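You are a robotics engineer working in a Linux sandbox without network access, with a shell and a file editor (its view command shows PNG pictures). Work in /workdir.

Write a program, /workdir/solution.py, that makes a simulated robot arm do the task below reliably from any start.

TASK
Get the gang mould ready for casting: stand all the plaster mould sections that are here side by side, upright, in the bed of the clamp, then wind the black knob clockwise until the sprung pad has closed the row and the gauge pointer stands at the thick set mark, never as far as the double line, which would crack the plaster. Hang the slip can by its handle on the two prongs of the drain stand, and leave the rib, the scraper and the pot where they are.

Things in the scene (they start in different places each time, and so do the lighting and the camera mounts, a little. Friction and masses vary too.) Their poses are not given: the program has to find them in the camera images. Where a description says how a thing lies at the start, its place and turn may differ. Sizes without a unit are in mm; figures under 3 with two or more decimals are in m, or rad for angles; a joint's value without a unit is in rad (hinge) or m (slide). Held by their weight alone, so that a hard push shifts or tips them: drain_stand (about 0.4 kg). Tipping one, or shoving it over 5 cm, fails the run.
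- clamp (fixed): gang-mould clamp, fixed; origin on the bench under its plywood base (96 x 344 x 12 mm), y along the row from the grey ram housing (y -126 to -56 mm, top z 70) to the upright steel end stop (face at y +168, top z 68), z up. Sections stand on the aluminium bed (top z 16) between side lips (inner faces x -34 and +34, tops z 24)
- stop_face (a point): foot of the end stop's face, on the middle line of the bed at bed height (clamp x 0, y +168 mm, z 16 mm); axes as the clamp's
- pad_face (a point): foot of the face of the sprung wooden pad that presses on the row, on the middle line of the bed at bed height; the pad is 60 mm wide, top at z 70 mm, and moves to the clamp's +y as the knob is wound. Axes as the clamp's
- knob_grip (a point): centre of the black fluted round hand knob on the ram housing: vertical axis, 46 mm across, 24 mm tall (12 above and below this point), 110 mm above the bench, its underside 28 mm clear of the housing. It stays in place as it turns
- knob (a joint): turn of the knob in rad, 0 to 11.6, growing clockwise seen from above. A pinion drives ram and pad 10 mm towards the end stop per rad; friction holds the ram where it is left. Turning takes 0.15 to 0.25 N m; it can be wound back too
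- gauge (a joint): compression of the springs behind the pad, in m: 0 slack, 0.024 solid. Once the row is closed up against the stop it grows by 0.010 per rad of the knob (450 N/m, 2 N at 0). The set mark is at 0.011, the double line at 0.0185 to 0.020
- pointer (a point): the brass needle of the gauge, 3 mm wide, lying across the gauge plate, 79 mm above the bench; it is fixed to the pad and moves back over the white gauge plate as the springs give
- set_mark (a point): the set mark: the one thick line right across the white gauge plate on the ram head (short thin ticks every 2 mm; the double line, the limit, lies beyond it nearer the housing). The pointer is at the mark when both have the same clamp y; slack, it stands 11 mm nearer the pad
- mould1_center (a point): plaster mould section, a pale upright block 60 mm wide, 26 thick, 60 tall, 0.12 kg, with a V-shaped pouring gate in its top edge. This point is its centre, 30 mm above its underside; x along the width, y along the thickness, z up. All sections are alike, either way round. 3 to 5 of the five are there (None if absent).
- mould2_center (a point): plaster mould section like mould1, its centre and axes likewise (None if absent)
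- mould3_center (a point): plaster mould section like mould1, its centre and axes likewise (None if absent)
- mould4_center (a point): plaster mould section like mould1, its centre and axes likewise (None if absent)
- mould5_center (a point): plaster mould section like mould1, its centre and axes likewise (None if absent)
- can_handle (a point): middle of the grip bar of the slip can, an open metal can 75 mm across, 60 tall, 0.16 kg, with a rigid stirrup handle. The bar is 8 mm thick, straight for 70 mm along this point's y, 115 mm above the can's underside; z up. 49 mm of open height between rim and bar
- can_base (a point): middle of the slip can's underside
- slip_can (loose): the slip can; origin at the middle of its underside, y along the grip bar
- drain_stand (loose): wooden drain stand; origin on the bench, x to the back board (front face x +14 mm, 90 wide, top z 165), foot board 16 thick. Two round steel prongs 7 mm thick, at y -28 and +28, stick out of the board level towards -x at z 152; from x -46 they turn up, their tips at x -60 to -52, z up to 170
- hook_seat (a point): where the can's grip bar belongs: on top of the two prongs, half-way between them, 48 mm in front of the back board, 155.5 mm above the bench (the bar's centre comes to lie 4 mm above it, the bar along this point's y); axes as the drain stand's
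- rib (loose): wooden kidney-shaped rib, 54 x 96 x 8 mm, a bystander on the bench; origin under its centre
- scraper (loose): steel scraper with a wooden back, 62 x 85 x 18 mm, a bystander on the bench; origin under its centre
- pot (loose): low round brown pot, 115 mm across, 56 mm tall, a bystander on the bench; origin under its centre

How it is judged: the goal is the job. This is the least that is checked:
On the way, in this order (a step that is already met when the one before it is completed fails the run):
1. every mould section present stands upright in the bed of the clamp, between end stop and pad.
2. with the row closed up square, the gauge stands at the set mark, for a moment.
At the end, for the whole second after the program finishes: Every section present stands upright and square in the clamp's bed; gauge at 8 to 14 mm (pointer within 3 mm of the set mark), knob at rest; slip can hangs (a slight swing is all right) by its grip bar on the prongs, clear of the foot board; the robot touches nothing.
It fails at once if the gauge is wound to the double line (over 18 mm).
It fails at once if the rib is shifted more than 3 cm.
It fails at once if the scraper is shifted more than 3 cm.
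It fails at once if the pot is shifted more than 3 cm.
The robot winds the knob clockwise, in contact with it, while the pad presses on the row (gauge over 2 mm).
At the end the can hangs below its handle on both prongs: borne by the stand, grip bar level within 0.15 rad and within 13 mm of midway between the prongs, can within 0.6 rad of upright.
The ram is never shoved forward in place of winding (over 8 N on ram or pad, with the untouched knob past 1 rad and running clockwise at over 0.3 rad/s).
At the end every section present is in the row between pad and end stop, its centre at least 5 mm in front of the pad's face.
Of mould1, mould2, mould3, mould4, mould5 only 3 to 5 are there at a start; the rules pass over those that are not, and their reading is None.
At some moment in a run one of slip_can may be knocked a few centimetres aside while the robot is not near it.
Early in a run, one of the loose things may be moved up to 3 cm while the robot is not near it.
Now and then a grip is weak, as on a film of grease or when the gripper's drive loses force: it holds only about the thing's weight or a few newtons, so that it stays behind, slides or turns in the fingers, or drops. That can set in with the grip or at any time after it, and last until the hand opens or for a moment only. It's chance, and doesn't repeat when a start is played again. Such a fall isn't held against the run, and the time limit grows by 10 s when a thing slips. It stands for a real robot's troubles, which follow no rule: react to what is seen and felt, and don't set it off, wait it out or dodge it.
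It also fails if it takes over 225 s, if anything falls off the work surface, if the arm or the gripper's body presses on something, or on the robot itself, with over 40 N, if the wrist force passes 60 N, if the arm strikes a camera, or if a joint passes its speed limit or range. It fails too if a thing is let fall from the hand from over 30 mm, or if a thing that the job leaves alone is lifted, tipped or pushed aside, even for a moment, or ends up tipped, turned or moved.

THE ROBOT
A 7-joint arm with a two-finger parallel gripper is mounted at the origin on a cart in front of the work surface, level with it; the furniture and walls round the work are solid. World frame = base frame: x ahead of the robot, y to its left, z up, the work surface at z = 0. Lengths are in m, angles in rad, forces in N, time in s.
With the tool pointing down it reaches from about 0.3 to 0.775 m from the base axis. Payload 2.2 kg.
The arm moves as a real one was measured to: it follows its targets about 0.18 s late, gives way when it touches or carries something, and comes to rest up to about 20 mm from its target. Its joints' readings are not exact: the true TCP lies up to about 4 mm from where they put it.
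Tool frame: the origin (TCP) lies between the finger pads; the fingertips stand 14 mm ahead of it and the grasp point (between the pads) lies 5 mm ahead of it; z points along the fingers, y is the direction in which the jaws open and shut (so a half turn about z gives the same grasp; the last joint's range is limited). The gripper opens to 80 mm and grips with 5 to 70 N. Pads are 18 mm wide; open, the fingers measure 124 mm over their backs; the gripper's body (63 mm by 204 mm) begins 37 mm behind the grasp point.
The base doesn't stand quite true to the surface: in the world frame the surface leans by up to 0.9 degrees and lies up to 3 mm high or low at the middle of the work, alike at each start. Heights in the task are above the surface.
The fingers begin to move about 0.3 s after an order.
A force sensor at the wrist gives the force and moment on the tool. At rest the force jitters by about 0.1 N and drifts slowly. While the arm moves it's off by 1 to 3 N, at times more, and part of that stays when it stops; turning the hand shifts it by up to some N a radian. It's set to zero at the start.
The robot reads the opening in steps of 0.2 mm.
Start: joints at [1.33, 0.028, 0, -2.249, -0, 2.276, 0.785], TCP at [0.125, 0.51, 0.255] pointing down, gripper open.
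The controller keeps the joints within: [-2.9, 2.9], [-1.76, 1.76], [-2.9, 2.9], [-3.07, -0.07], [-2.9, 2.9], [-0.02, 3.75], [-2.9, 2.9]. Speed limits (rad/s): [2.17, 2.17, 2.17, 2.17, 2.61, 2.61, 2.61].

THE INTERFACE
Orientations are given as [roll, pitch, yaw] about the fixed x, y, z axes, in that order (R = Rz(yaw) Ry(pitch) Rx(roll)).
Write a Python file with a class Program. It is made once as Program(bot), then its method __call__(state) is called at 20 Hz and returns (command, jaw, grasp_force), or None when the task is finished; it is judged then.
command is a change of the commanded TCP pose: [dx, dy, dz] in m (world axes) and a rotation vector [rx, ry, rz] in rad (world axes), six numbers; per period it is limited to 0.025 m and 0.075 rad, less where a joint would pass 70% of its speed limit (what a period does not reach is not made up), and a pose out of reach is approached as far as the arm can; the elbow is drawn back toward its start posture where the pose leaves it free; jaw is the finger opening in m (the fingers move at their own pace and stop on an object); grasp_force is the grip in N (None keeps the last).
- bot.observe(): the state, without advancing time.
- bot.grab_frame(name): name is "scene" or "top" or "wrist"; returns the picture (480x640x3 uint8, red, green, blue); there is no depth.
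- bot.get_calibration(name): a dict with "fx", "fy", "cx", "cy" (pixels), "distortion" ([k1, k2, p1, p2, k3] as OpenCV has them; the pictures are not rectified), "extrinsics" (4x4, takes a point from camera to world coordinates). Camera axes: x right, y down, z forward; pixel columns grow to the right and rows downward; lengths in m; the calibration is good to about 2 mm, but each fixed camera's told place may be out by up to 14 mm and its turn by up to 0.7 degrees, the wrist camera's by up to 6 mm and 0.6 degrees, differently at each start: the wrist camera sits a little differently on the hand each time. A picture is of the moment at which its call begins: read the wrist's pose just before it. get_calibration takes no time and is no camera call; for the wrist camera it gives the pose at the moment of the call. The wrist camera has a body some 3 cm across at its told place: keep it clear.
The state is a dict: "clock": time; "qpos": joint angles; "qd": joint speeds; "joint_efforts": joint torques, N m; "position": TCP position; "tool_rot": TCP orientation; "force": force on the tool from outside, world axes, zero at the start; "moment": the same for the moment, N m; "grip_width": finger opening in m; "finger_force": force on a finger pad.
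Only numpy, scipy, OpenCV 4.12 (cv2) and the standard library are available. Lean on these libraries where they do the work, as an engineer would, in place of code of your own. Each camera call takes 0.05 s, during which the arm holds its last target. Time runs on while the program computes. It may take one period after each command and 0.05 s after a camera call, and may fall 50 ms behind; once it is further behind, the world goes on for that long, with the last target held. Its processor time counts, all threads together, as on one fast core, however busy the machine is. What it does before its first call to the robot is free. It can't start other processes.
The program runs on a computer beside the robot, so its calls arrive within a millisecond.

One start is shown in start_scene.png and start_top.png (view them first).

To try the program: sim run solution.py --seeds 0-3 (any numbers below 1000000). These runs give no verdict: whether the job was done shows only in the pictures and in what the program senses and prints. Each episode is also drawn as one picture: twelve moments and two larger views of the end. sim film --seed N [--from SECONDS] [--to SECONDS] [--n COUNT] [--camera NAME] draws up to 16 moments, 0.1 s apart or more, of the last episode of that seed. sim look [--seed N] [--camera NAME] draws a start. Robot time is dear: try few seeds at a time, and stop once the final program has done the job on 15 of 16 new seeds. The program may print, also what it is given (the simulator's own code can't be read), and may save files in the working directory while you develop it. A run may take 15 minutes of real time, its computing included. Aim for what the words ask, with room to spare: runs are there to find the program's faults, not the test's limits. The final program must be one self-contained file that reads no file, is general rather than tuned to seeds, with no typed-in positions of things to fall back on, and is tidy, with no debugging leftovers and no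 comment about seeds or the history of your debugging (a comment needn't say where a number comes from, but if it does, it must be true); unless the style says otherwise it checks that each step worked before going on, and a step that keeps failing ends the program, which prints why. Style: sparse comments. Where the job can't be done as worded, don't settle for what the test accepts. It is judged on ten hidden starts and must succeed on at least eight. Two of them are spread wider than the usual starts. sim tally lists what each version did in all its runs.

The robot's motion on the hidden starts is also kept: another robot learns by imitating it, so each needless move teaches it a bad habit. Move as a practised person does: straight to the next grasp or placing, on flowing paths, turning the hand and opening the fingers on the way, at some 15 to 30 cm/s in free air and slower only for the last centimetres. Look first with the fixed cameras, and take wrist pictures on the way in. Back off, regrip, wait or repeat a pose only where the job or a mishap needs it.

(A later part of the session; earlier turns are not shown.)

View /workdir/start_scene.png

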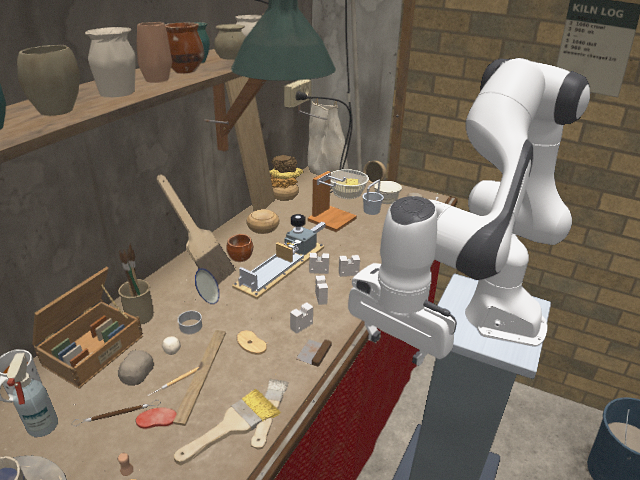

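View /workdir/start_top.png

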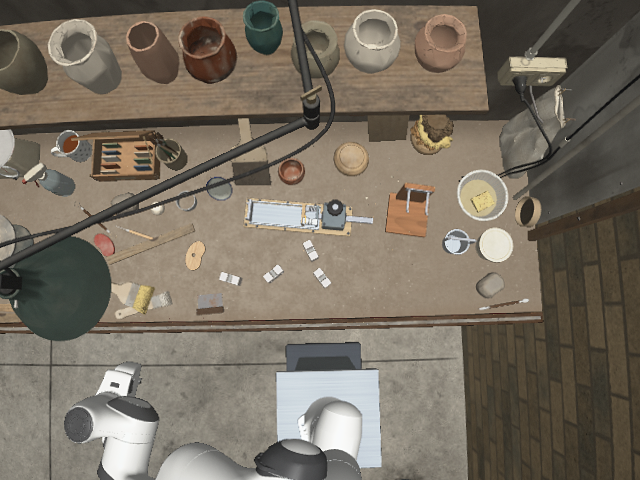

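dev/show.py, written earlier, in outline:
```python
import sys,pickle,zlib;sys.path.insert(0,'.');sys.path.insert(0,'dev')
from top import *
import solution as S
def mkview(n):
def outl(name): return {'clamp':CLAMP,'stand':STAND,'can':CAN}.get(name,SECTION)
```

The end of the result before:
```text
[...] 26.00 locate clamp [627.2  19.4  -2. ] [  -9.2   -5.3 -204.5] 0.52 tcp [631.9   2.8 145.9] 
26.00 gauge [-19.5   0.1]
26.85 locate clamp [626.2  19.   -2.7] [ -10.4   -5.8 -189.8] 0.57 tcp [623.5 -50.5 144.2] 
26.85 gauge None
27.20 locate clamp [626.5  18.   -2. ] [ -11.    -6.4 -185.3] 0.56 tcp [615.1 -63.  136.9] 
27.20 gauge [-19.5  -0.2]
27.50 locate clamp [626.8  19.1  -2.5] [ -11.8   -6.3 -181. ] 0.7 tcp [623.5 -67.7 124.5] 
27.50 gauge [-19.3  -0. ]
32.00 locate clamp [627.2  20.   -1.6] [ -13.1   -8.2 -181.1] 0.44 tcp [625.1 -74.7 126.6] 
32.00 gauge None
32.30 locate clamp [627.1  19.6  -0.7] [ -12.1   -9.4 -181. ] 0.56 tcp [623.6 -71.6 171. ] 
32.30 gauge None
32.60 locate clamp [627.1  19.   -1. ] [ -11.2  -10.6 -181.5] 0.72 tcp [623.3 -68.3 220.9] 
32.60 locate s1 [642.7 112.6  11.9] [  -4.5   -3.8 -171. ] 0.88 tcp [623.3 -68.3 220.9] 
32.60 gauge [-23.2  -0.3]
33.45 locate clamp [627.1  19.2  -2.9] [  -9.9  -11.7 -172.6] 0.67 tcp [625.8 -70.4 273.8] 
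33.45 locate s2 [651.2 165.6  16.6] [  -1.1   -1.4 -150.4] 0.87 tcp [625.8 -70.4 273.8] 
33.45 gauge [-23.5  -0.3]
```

```bash
cd /workdir && python3 dev/show.py 19 notes 20 26.1; python3 dev/show.py 19 log 23.4 28 4; python3 dev/show.py 12 pics 42 50 locate
```

View /workdir/dev/m.png

```text
20.70 held s1 [-0.5  0.1 56.3] [3141.6   -0.  1570.8] 0.68 tcp [514.6 -34.5  89.4] 
20.70 locate clamp [625.7  20.4  -2.8] [  -4.1   -2.4 -184.7] 0.53 tcp [514.6 -34.5  89.4] 
20.70 gauge [ 6.2 25. ]
21.35 held s1 [-0.5  0.2 56.1] [3141.6   -0.  1570.8] 0.72 tcp [526.1  69.   87.6] 
21.35 locate clamp [622.4  23.2   4.2] [  -3.4   -3.4 -193.1] 0.63 tcp [526.1  69.   87.6] 
21.35 gauge None
21.70 held s1 [-0.5  0.2 56.1] [3141.6   -0.  1570.8] 0.73 tcp [539.4 112.5  89. ] 
21.70 locate clamp [625.   22.2   0.1] [  -4.1   -4.  -188.9] 0.41 tcp [539.4 112.5  89. ] 
21.70 gauge None
22.00 held s1 [-0.4  0.3 56. ] [3141.6   -0.  1570.8] 0.73 tcp [576.1 119.   87.5] 
22.00 locate clamp [626.6  20.2  -0.2] [  -5.2   -4.2 -175.5] 0.52 tcp [576.1 119.   87.5] 
22.00 locate s2 [653.3 170.6  15.7] [  -1.    -1.4 -182.7] 0.73 tcp [576.1 119.   87.5] 
22.00 gauge None
22.35 held s1 [-0.3  0.3 56. ] [3141.6   -0.  1570.8] 0.68 tcp [627.  108.4  86.9] 
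22.35 locate clamp [626.9  20.9  -1.9] [  -5.1   -3.9 -178.6] 0.56 tcp [627.  108.4  86.9] 
22.35 gauge None
22.65 held s1 [-0.3  0.4 55.9] [3141.6   -0.  1570.8] 0.72 tcp [640.9 108.7  84.2] 
22.65 locate clamp [625.7  21.1  -2.1] [  -4.6   -3.8 -179.5] 0.64 tcp [640.9 108.7  84.2] 
22.65 gauge None
24.50 locate clamp [625.4  21.1  -2.5] [  -4.5   -4.  -193.7] 0.47 tcp [637.6  76.1 149.8] 
24.50 locate s1 [642.3 113.7  12.9] [  -4.6   -3.8 -124.1] 0.63 tcp [637.6  76.1 149.8] 
24.50 locate s0 [649.6 143.3  14.6] [   3.7    2.  2940.7] 0.8 tcp [637.6  76.1 149.8] 
24.50 gauge [-20.   -0.4]
26.00 locate clamp [627.2  19.4  -2. ] [  -9.2   -5.3 -204.5] 0.52 tcp [631.9   2.8 145.9] 
26.00 gauge [-19.5   0.1]
23.55 [641.8 115.1  70.7] 1.39 v0 [ 0.  -1.7 -0.5] F [ 0.2 -0.  -0.4] Mz0.01 w66.1 f0 cpu6 load_section/go_to_knob/fly
23.75 [641.9 115.1  70.8] 1.39 v0 [-0.1 -1.6 -0.6] F [ 0.2  0.2 -0.1] Mz0.00 w79.4 f0 cpu2 load_section/go_to_knob/fly
23.95 [644.2 112.6  81. ] 1.34 v12 [-2.6 -1.5 -0.1] F [ 0.3 -0.4 -0.7] Mz0.02 w79.9 f0 cpu3 load_section/go_to_knob/fly
24.15 [643.9 100.5 114.8] 1.16 v22 [-3.   0.7  1.9] F [ 1.6 -0.5 -1.4] Mz0.02 w79.9 f0 cpu2 load_section/go_to_knob/fly
24.35 [639.9  85.3 146.1] 0.92 v10 [-0.3  1.9 -2.6] F [ 0.6 -0.5 -0.3] Mz0.01 w79.9 f0 cpu5 load_section/go_to_knob/fly
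24.60 [635.9  68.8 147.9] 0.59 v8 [ 2.3  1.8 -1.7] F [ 0.2 -0.3 -1.4] Mz-0.06 w79.9 f0 cpu3 load_section/go_to_knob/fly
24.80 [635.2  57.7 147. ] 0.38 v5 [ 2.1  1.2 -0.8] F [ 1.4 -0.4  0. ] Mz0.01 w79.9 f0 cpu4 load_section/go_to_knob/fly
25.00 [634.9  45.4 147.1] 0.10 v6 [ 1.2  0.7 -0.9] F [ 0.7 -0.8  0.6] Mz0.00 w79.9 f0 cpu2 load_section/go_to_knob/fly
25.20 [633.9  34.8 146.7] -0.19 v4 [ 1.2  1.5 -0.5] F [ 1.5 -1.4 -1. ] Mz0.00 w79.9 f0 cpu4 load_section/go_to_knob/fly
25.40 [634.   27.3 145.4] -0.49 v4 [0.3 1.2 0.8] F [ 0.5 -0.5 -0.8] Mz0.00 w79.9 f0 cpu1 load_section/go_to_knob/fly
25.60 [633.8  19.4 144.9] -0.78 v4 [-0.5  1.3  1.4] F [ 0.6 -2.  -0.3] Mz-0.01 w79.9 f0 cpu5 load_section/go_to_knob/fly
25.80 [633.1  11.  145.7] -1.08 v4 [-0.7  1.7  0.6] F [ 0.4 -1.7  0.2] Mz0.00 w79.9 f0 cpu3 load_section/go_to_knob/fly
26.05 [631.6   0.7 145.9] -1.45 v5 [-0.4  1.6  0.3] F [-0.  -0.5 -0.2] Mz0.00 w79.9 f0 cpu22 load_section/go_to_knob/fly
26.25 [630.5  -7.5 146. ] -1.69 v4 [-0.2  1.   0.2] F [-0.7 -1.5 -0.7] Mz0.01 w79.9 f0 cpu2 load_section/go_to_knob/fly
26.45 [629.2 -18.5 146.4] -1.94 v6 [ 0.1 -0.4 -0.1] F [-0.2 -1.7 -0.4] Mz-0.02 w79.9 f0 cpu2 load_section/go_to_knob/fly
26.65 [628.4 -32.8 147.3] -2.19 v9 [ 0.1 -0.8 -1. ] F [-0.5 -1.2 -0. ] Mz-0.01 w79.9 f0 cpu1 load_section/go_to_knob/fly
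26.90 [620.8 -52.8 141.9] -2.47 v9 [6.5 1.6 4.4] F [-0.6 -0.9 -0.4] Mz0.00 w79.9 f0 cpu34 load_section/go_to_knob/fly
27.10 [616.7 -57.7 136.4] -2.63 v2 [ 9.7 -4.8  9.8] F [ 0.1  0.2 -0.3] Mz-0.03 w79.9 f0 cpu2 load_section/go_to_knob/fly
27.35 [620.2 -71.8 133.9] -2.76 v6 [5.5 0.5 8. ] F [-1.4 -0.9  0.8] Mz-0.01 w79.9 f0 cpu4 load_section/go_to_knob/fly
27.60 [623.7 -68.6 120.9] -2.76 v3 [ 2.1 -3.8 10.2] F [-0.9 -0.6 -0.7] Mz-0.01 w79.9 f0 cpu2 load_section/go_to_knob/fly
27.80 [625.8 -70.4 119.9] -2.77 v2 [ 0.4 -2.4  1.6] F [-1.3 -0.9  0.3] Mz-0.01 w79.9 f0 cpu4 wind/turn_knob/grip/until
28.00 [627.6 -72.1 115.8] -2.78 v3 [-0.9 -0.8 -0.9] F [-1.  -0.8  0.2] Mz-0.02 w79.9 f0 cpu1 wind/turn_knob/grip/until
```

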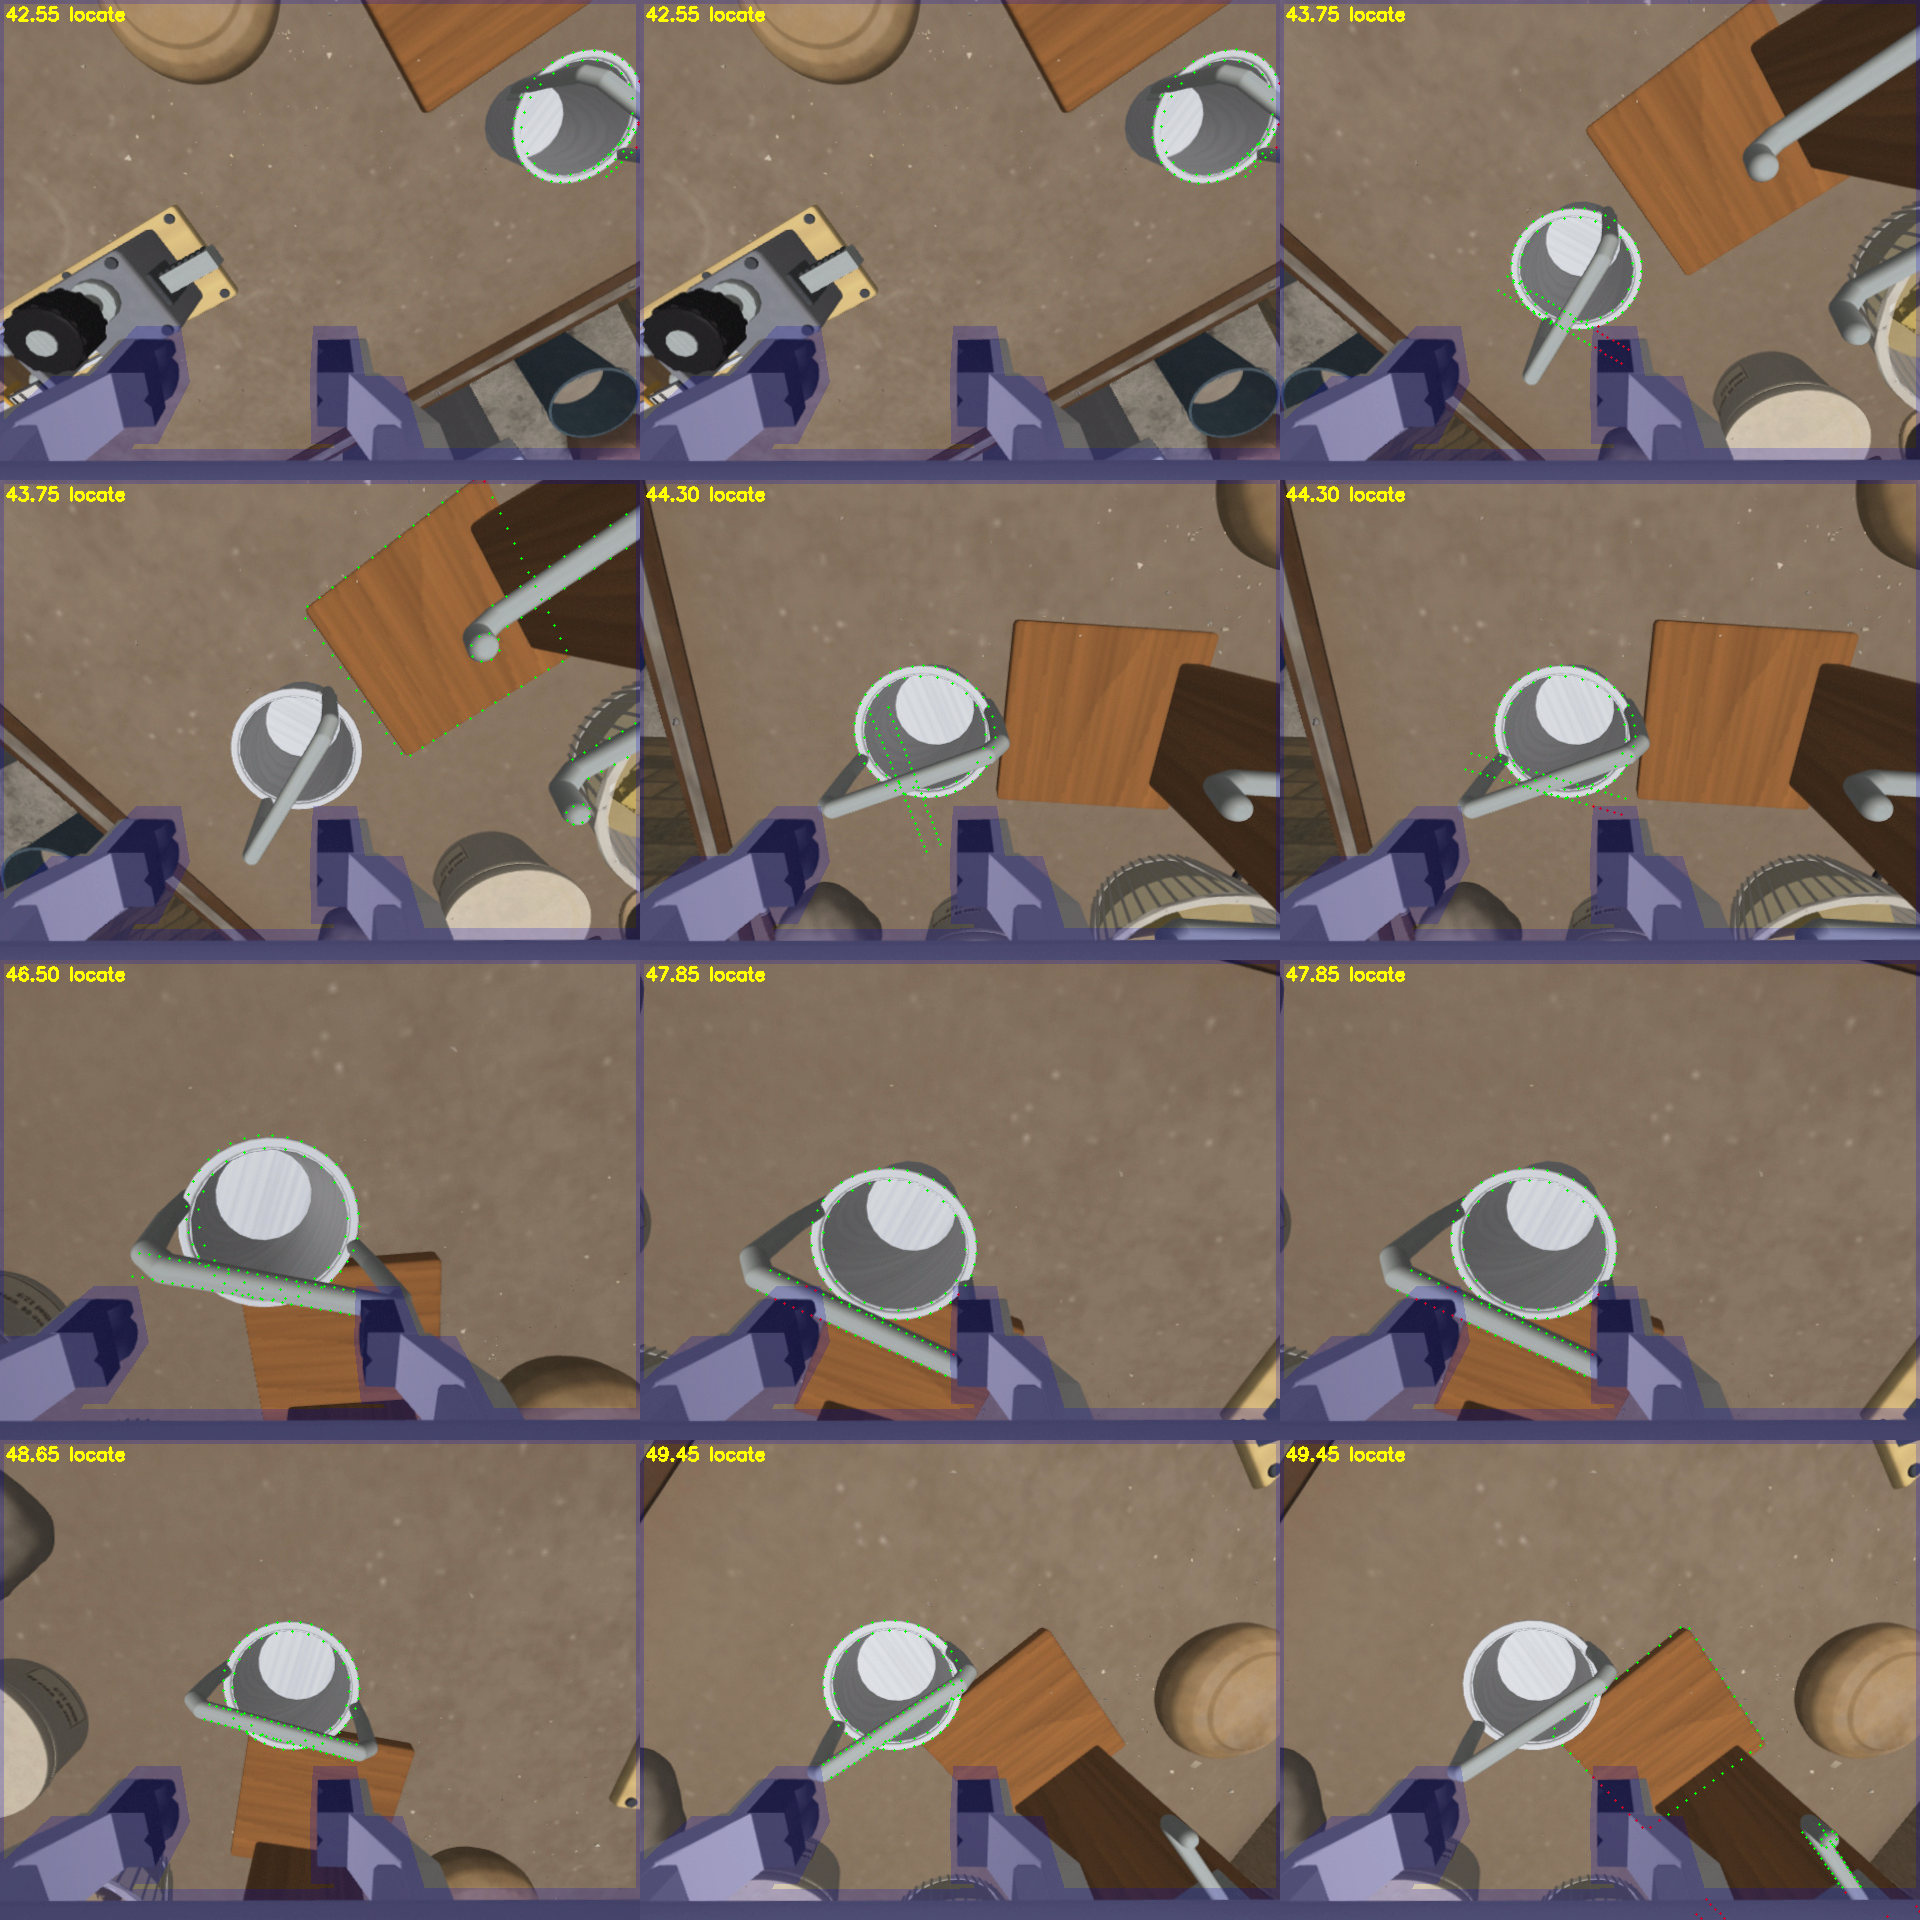

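```bash
cd /workdir && cat > dev/bq.py <<'E'
import sys;sys.path.insert(0,'dev')
from show import *
BAR=S.Outline(S.TIN,S.rod((0,-34,115),(0,34,115),3.4,3))
for r in sys.argv[1:]:
    log,notes=pickle.load(open(f'data/run{r}.pkl','rb'))
    print('run',r);last=None
    for n in notes[::-1]:
        n['skip']=(n['t'],n['a'][0] if n['tag']=='locate' else 0)==last;last=(n['t'],n['a'][0] if n['tag']=='locate' else 0)
    for n in notes:
        if n['tag']=='locate' and n['a'][0]=='can' and not n['skip'] and len(n['ol'].points)>100:
            v=mkview(n);T=n['a'][1]
            an=np.arange(-20,21)*np.pi/40
            sc=np.array([S.sweep(v,BAR,S.nudged(T,[0,0,0,0,0,a]),.002,0,.002)[0] for a in an])
            k=sc.argmax();oth=sc[abs(S.wrap(an-an[k],np.pi))>.35].max()
            Tb=S.nudged(T,[0,0,0,0,0,an[k]])
            print(f"{n['t']:.2f}",'q',round(float(n['a'][2]),2),'best turn %.2f score %.2f other %.2f'%(an[k],sc[k],oth),'bar shown %.2f'%v.sees(apply(Tb,BAR.points)).mean(),'z',round(T[2,3]*1000))
E
python3 dev/bq.py 12 11 5 14 9 19 20 23 21 10 3 2 13 7
python3 - <<'E'
import sys,pickle,numpy as np
sys.path.insert(0,'.')
for r in (11,5,14,9,20,23,21,10,3,2,13,7,4):
    log,_=pickle.load(open(f'data/run{r}.pkl','rb'));d={}
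    for l in log:
        k=l['stack'].split('/');k=k[1] if len(k)>1 else k[0]
        d[k]=max(d.get(k,0),np.linalg.norm(l['st']['force']))
    print(r,{k:round(float(v),1) for k,v in d.items() if v>4})
E
```

```text
run 12
42.55 q 0.69 best turn -1.41 score 0.26 other 0.20 bar shown 0.26 z -1
43.75 q 0.62 best turn -1.49 score 0.93 other 0.23 bar shown 1.00 z 0
44.30 q 0.5 best turn 0.71 score 0.87 other 0.19 bar shown 1.00 z 0
46.50 q 0.52 best turn 0.00 score 0.94 other 0.14 bar shown 1.00 z -1
47.85 q 0.89 best turn 0.00 score 0.80 other 0.25 bar shown 0.78 z 0
48.65 q 0.75 best turn 0.00 score 0.88 other 0.20 bar shown 1.00 z 0
49.45 q 0.85 best turn 0.00 score 0.89 other 0.17 bar shown 1.00 z 0
50.10 q 0.86 best turn 0.00 score 0.78 other 0.19 bar shown 1.00 z 0
50.45 q 0.87 best turn 0.00 score 0.72 other 0.21 bar shown 1.00 z 0
50.75 q 0.88 best turn 0.00 score 0.77 other 0.22 bar shown 1.00 z 0
56.15 q 0.83 best turn 0.00 score 0.77 other 0.25 bar shown 1.00 z 46
run 11
49.82 q 0.39 best turn 0.00 score 1.00 other 0.13 bar shown 1.00 z 4
50.17 q 0.74 best turn 0.08 score 0.70 other 0.17 bar shown 1.00 z 0
50.47 q 0.85 best turn 0.00 score 0.84 other 0.21 bar shown 1.00 z -3
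50.77 q 0.86 best turn 0.00 score 0.87 other 0.20 bar shown 1.00 z -3
51.07 q 0.87 best turn 0.00 score 0.92 other 0.24 bar shown 1.00 z -3
58.42 q 0.75 best turn 0.00 score 0.91 other 0.32 bar shown 1.00 z 48
run 5
41.52 q 0.27 best turn 0.00 score 0.68 other 0.23 bar shown 1.00 z -4
42.22 q 0.89 best turn 0.00 score 0.64 other 0.26 bar shown 0.65 z 0
42.57 q 0.87 best turn 0.00 score 0.88 other 0.23 bar shown 1.00 z -1
42.87 q 0.85 best turn 0.00 score 0.96 other 0.21 bar shown 1.00 z -1
49.22 q 0.83 best turn 0.00 score 0.89 other 0.25 bar shown 1.00 z 45
run 14
46.27 q 0.91 best turn 0.00 score 0.41 other 0.15 bar shown 0.65 z 1
46.67 q 0.89 best turn 0.00 score 0.62 other 0.20 bar shown 1.00 z 1
47.02 q 0.86 best turn 0.00 score 0.65 other 0.25 bar shown 1.00 z 0
53.33 q 0.86 best turn 0.00 score 0.65 other 0.28 bar shown 1.00 z 46
run 9
40.58 q 0.69 best turn 0.00 score 0.48 other 0.22 bar shown 0.70 z 2
40.93 q 0.9 best turn 0.00 score 0.77 other 0.11 bar shown 1.00 z 2
41.23 q 0.86 best turn 0.00 score 0.71 other 0.25 bar shown 1.00 z 0
41.58 q 0.88 best turn 0.00 score 0.96 other 0.21 bar shown 1.00 z 0
48.03 q 0.85 best turn 0.00 score 0.87 other 0.29 bar shown 1.00 z 45
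run 19
54.35 q 0.6 best turn 0.00 score 0.67 other 0.21 bar shown 1.00 z 4
54.80 q 0.44 best turn 0.00 score 0.61 other 0.20 bar shown 1.00 z 4
55.10 q 0.73 best turn 0.00 score 0.45 other 0.31 bar shown 0.65 z -2
55.45 q 0.79 best turn 0.08 score 0.83 other 0.13 bar shown 1.00 z -2
61.55 q 0.64 best turn 0.00 score 0.72 other 0.29 bar shown 1.00 z 49
run 20
46.48 q 0.81 best turn 0.00 score 0.48 other 0.15 bar shown 0.78 z -3
46.83 q 0.79 best turn 0.00 score 0.46 other 0.13 bar shown 1.00 z -3
47.13 q 0.87 best turn 0.00 score 0.76 other 0.13 bar shown 1.00 z -2
47.43 q 0.87 best turn 0.00 score 0.82 other 0.24 bar shown 1.00 z -2
54.18 q 0.79 best turn 0.00 score 0.38 other 0.32 bar shown 1.00 z 45
run 23
42.02 q 0.76 best turn 0.00 score 0.37 other 0.16 bar shown 0.78 z -4
42.42 q 0.84 best turn 0.00 score 0.69 other 0.18 bar shown 1.00 z -2
42.77 q 0.81 best turn 0.00 score 0.82 other 0.25 bar shown 1.00 z -2
50.44 q 0.83 best turn 0.00 score 0.82 other 0.30 bar shown 1.00 z 47
run 21
38.42 q 0.69 best turn 0.00 score 0.55 other 0.15 bar shown 0.61 z 0
39.02 q 0.74 best turn 0.00 score 0.82 other 0.22 bar shown 0.96 z 0
39.33 q 0.75 best turn 0.00 score 0.87 other 0.20 bar shown 1.00 z 0
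39.67 q 0.66 best turn 0.00 score 0.93 other 0.24 bar shown 1.00 z 0
45.42 q 0.69 best turn 0.00 score 0.86 other 0.29 bar shown 1.00 z 45
run 10
44.83 q 0.59 best turn 0.08 score 0.71 other 0.13 bar shown 1.00 z -4
45.52 q 0.72 best turn 0.00 score 0.69 other 0.14 bar shown 1.00 z -2
45.98 q 0.72 best turn 0.00 score 0.64 other 0.20 bar shown 1.00 z -2
46.27 q 0.75 best turn 0.00 score 0.79 other 0.20 bar shown 1.00 z -2
51.77 q 0.61 best turn 0.00 score 0.80 other 0.29 bar shown 1.00 z 45
run 3
47.91 q 0.63 best turn 0.00 score 0.56 other 0.22 bar shown 0.74 z -3
48.26 q 0.63 best turn -0.08 score 0.53 other 0.28 bar shown 1.00 z -3
48.61 q 0.62 best turn 0.00 score 0.84 other 0.20 bar shown 1.00 z -3
54.36 q 0.62 best turn 0.00 score 0.80 other 0.26 bar shown 1.00 z 45
run 2
44.17 q 0.65 best turn 0.00 score 0.54 other 0.15 bar shown 0.70 z 0
44.62 q 0.68 best turn -0.08 score 0.74 other 0.18 bar shown 1.00 z -1
44.98 q 0.75 best turn 0.00 score 0.88 other 0.21 bar shown 1.00 z -2
45.33 q 0.75 best turn 0.00 score 0.97 other 0.26 bar shown 1.00 z -2
51.12 q 0.65 best turn 0.00 score 0.85 other 0.33 bar shown 1.00 z 47
run 13
43.52 q 0.83 best turn 0.00 score 0.46 other 0.18 bar shown 0.52 z 0
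44.12 q 0.89 best turn 0.00 score 0.87 other 0.25 bar shown 0.87 z -1
44.48 q 0.88 best turn 0.00 score 0.83 other 0.25 bar shown 1.00 z -1
44.77 q 0.89 best turn 0.00 score 0.87 other 0.27 bar shown 1.00 z -1
48.83 q 0.13 best turn -0.16 score 0.26 other 0.17 bar shown 0.65 z 70
56.85 q 0.8 best turn 0.00 score 0.80 other 0.25 bar shown 0.87 z -1
56.95 q 0.83 best turn 0.00 score 0.79 other 0.22 bar shown 0.83 z -1
57.25 q 0.85 best turn 0.00 score 0.79 other 0.23 bar shown 0.83 z -1
57.55 q 0.85 best turn 0.00 score 0.81 other 0.21 bar shown 0.87 z -1
60.85 q 0.15 best turn -0.16 score 0.28 other 0.26 bar shown 0.70 z 70
63.00 q 0.76 best turn 0.00 score 0.96 other 0.19 bar shown 1.00 z 0
63.30 q 0.76 best turn 0.00 score 0.96 other 0.18 bar shown 1.00 z 0
63.65 q 0.8 best turn 0.00 score 0.85 other 0.18 bar shown 1.00 z -1
64.00 q 0.87 best turn 0.00 score 0.81 other 0.13 bar shown 1.00 z -1
64.35 q 0.87 best turn 0.00 score 0.57 other 0.23 bar shown 0.96 z -1
64.65 q 0.85 best turn 0.00 score 0.65 other 0.21 bar shown 1.00 z -1
64.95 q 0.89 best turn 0.00 score 0.81 other 0.27 bar shown 1.00 z -1
68.35 q 0.17 best turn -0.08 score 0.22 other 0.10 bar shown 0.52 z 68
79.56 q 0.86 best turn 0.00 score 0.88 other 0.30 bar shown 0.91 z -1
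79.66 q 0.86 best turn 0.00 score 0.85 other 0.21 bar shown 0.87 z -1
79.96 q 0.83 best turn 0.00 score 0.85 other 0.21 bar shown 0.87 z -1
85.36 q 0.79 best turn 0.00 score 0.82 other 0.25 bar shown 1.00 z 46
run 7
66.76 q 0.57 best turn 0.31 score 0.55 other 0.15 bar shown 0.74 z -4
67.21 q 0.88 best turn 0.00 score 0.60 other 0.21 bar shown 1.00 z -3
74.78 q 0.88 best turn 0.00 score 0.83 other 0.30 bar shown 1.00 z 45
11 {'pick': 5.2, 'turn_knob': 8.3, 'view_gauge': 4.1, 'thread_handle': 4.7, 'release': 4.9, 'until': 4.1}
5 {'pick': 6.0, 'place': 4.2, 'go_to_knob': 5.6, 'turn_knob': 10.2, 'view_gauge': 5.3, 'thread_handle': 4.5}
14 {'place': 11.7, 'turn_knob': 6.4}
9 {'': 5.0, 'pick': 5.5, 'place': 4.8, 'go_to_knob': 4.4, 'turn_knob': 12.6, 'view_gauge': 5.5, 'thread_handle': 7.3, 'release': 7.4, 'until': 5.2, 'hang_can': 4.6}
20 {'': 9.0, 'pick': 10.4, 'place': 16.8, 'rearrange': 5.9, 'go_to_knob': 7.9, 'turn_knob': 17.6, 'view_gauge': 9.5, 'thread_handle': 10.5, 'release': 8.2, 'until': 9.5, 'hang_can': 8.4}
23 {'': 9.4, 'pick': 9.8, 'place': 7.8, 'go_to_knob': 5.1, 'turn_knob': 12.5, 'view_gauge': 9.2, 'thread_handle': 10.6, 'release': 9.9, 'until': 9.4, 'hang_can': 9.6}
21 {'turn_knob': 10.2}
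10 {'pick': 5.4, 'release': 44.6, 'turn_knob': 10.6, 'thread_handle': 4.4}
3 {'place': 4.2, 'turn_knob': 12.0, 'thread_handle': 4.4}
2 {'turn_knob': 8.6, 'thread_handle': 5.4, 'release': 6.4}
13 {'pick': 6.9, 'place': 4.3, 'go_to_knob': 5.1, 'turn_knob': 10.9, 'view_gauge': 5.5, 'thread_handle': 5.0, 'stand_can_up': 5.7}
7 {'': 4.2, 'pick': 5.7, 'place': 4.0, 'release': 5.0, 'rearrange': 9.7, 'go_to_knob': 4.1, 'turn_knob': 14.1, 'view_gauge': 5.2, 'thread_handle': 6.4, 'until': 5.2, 'hang_can': 4.2}
4 {'': 6.8, 'pick': 7.5, 'place': 18.8, 'release': 6.4, 'rearrange': 11.0, 'go_to_knob': 5.9, 'turn_knob': 9.4, 'view_gauge': 7.5, 'thread_handle': 7.3, 'until': 6.6, 'hang_can': 6.3}
```

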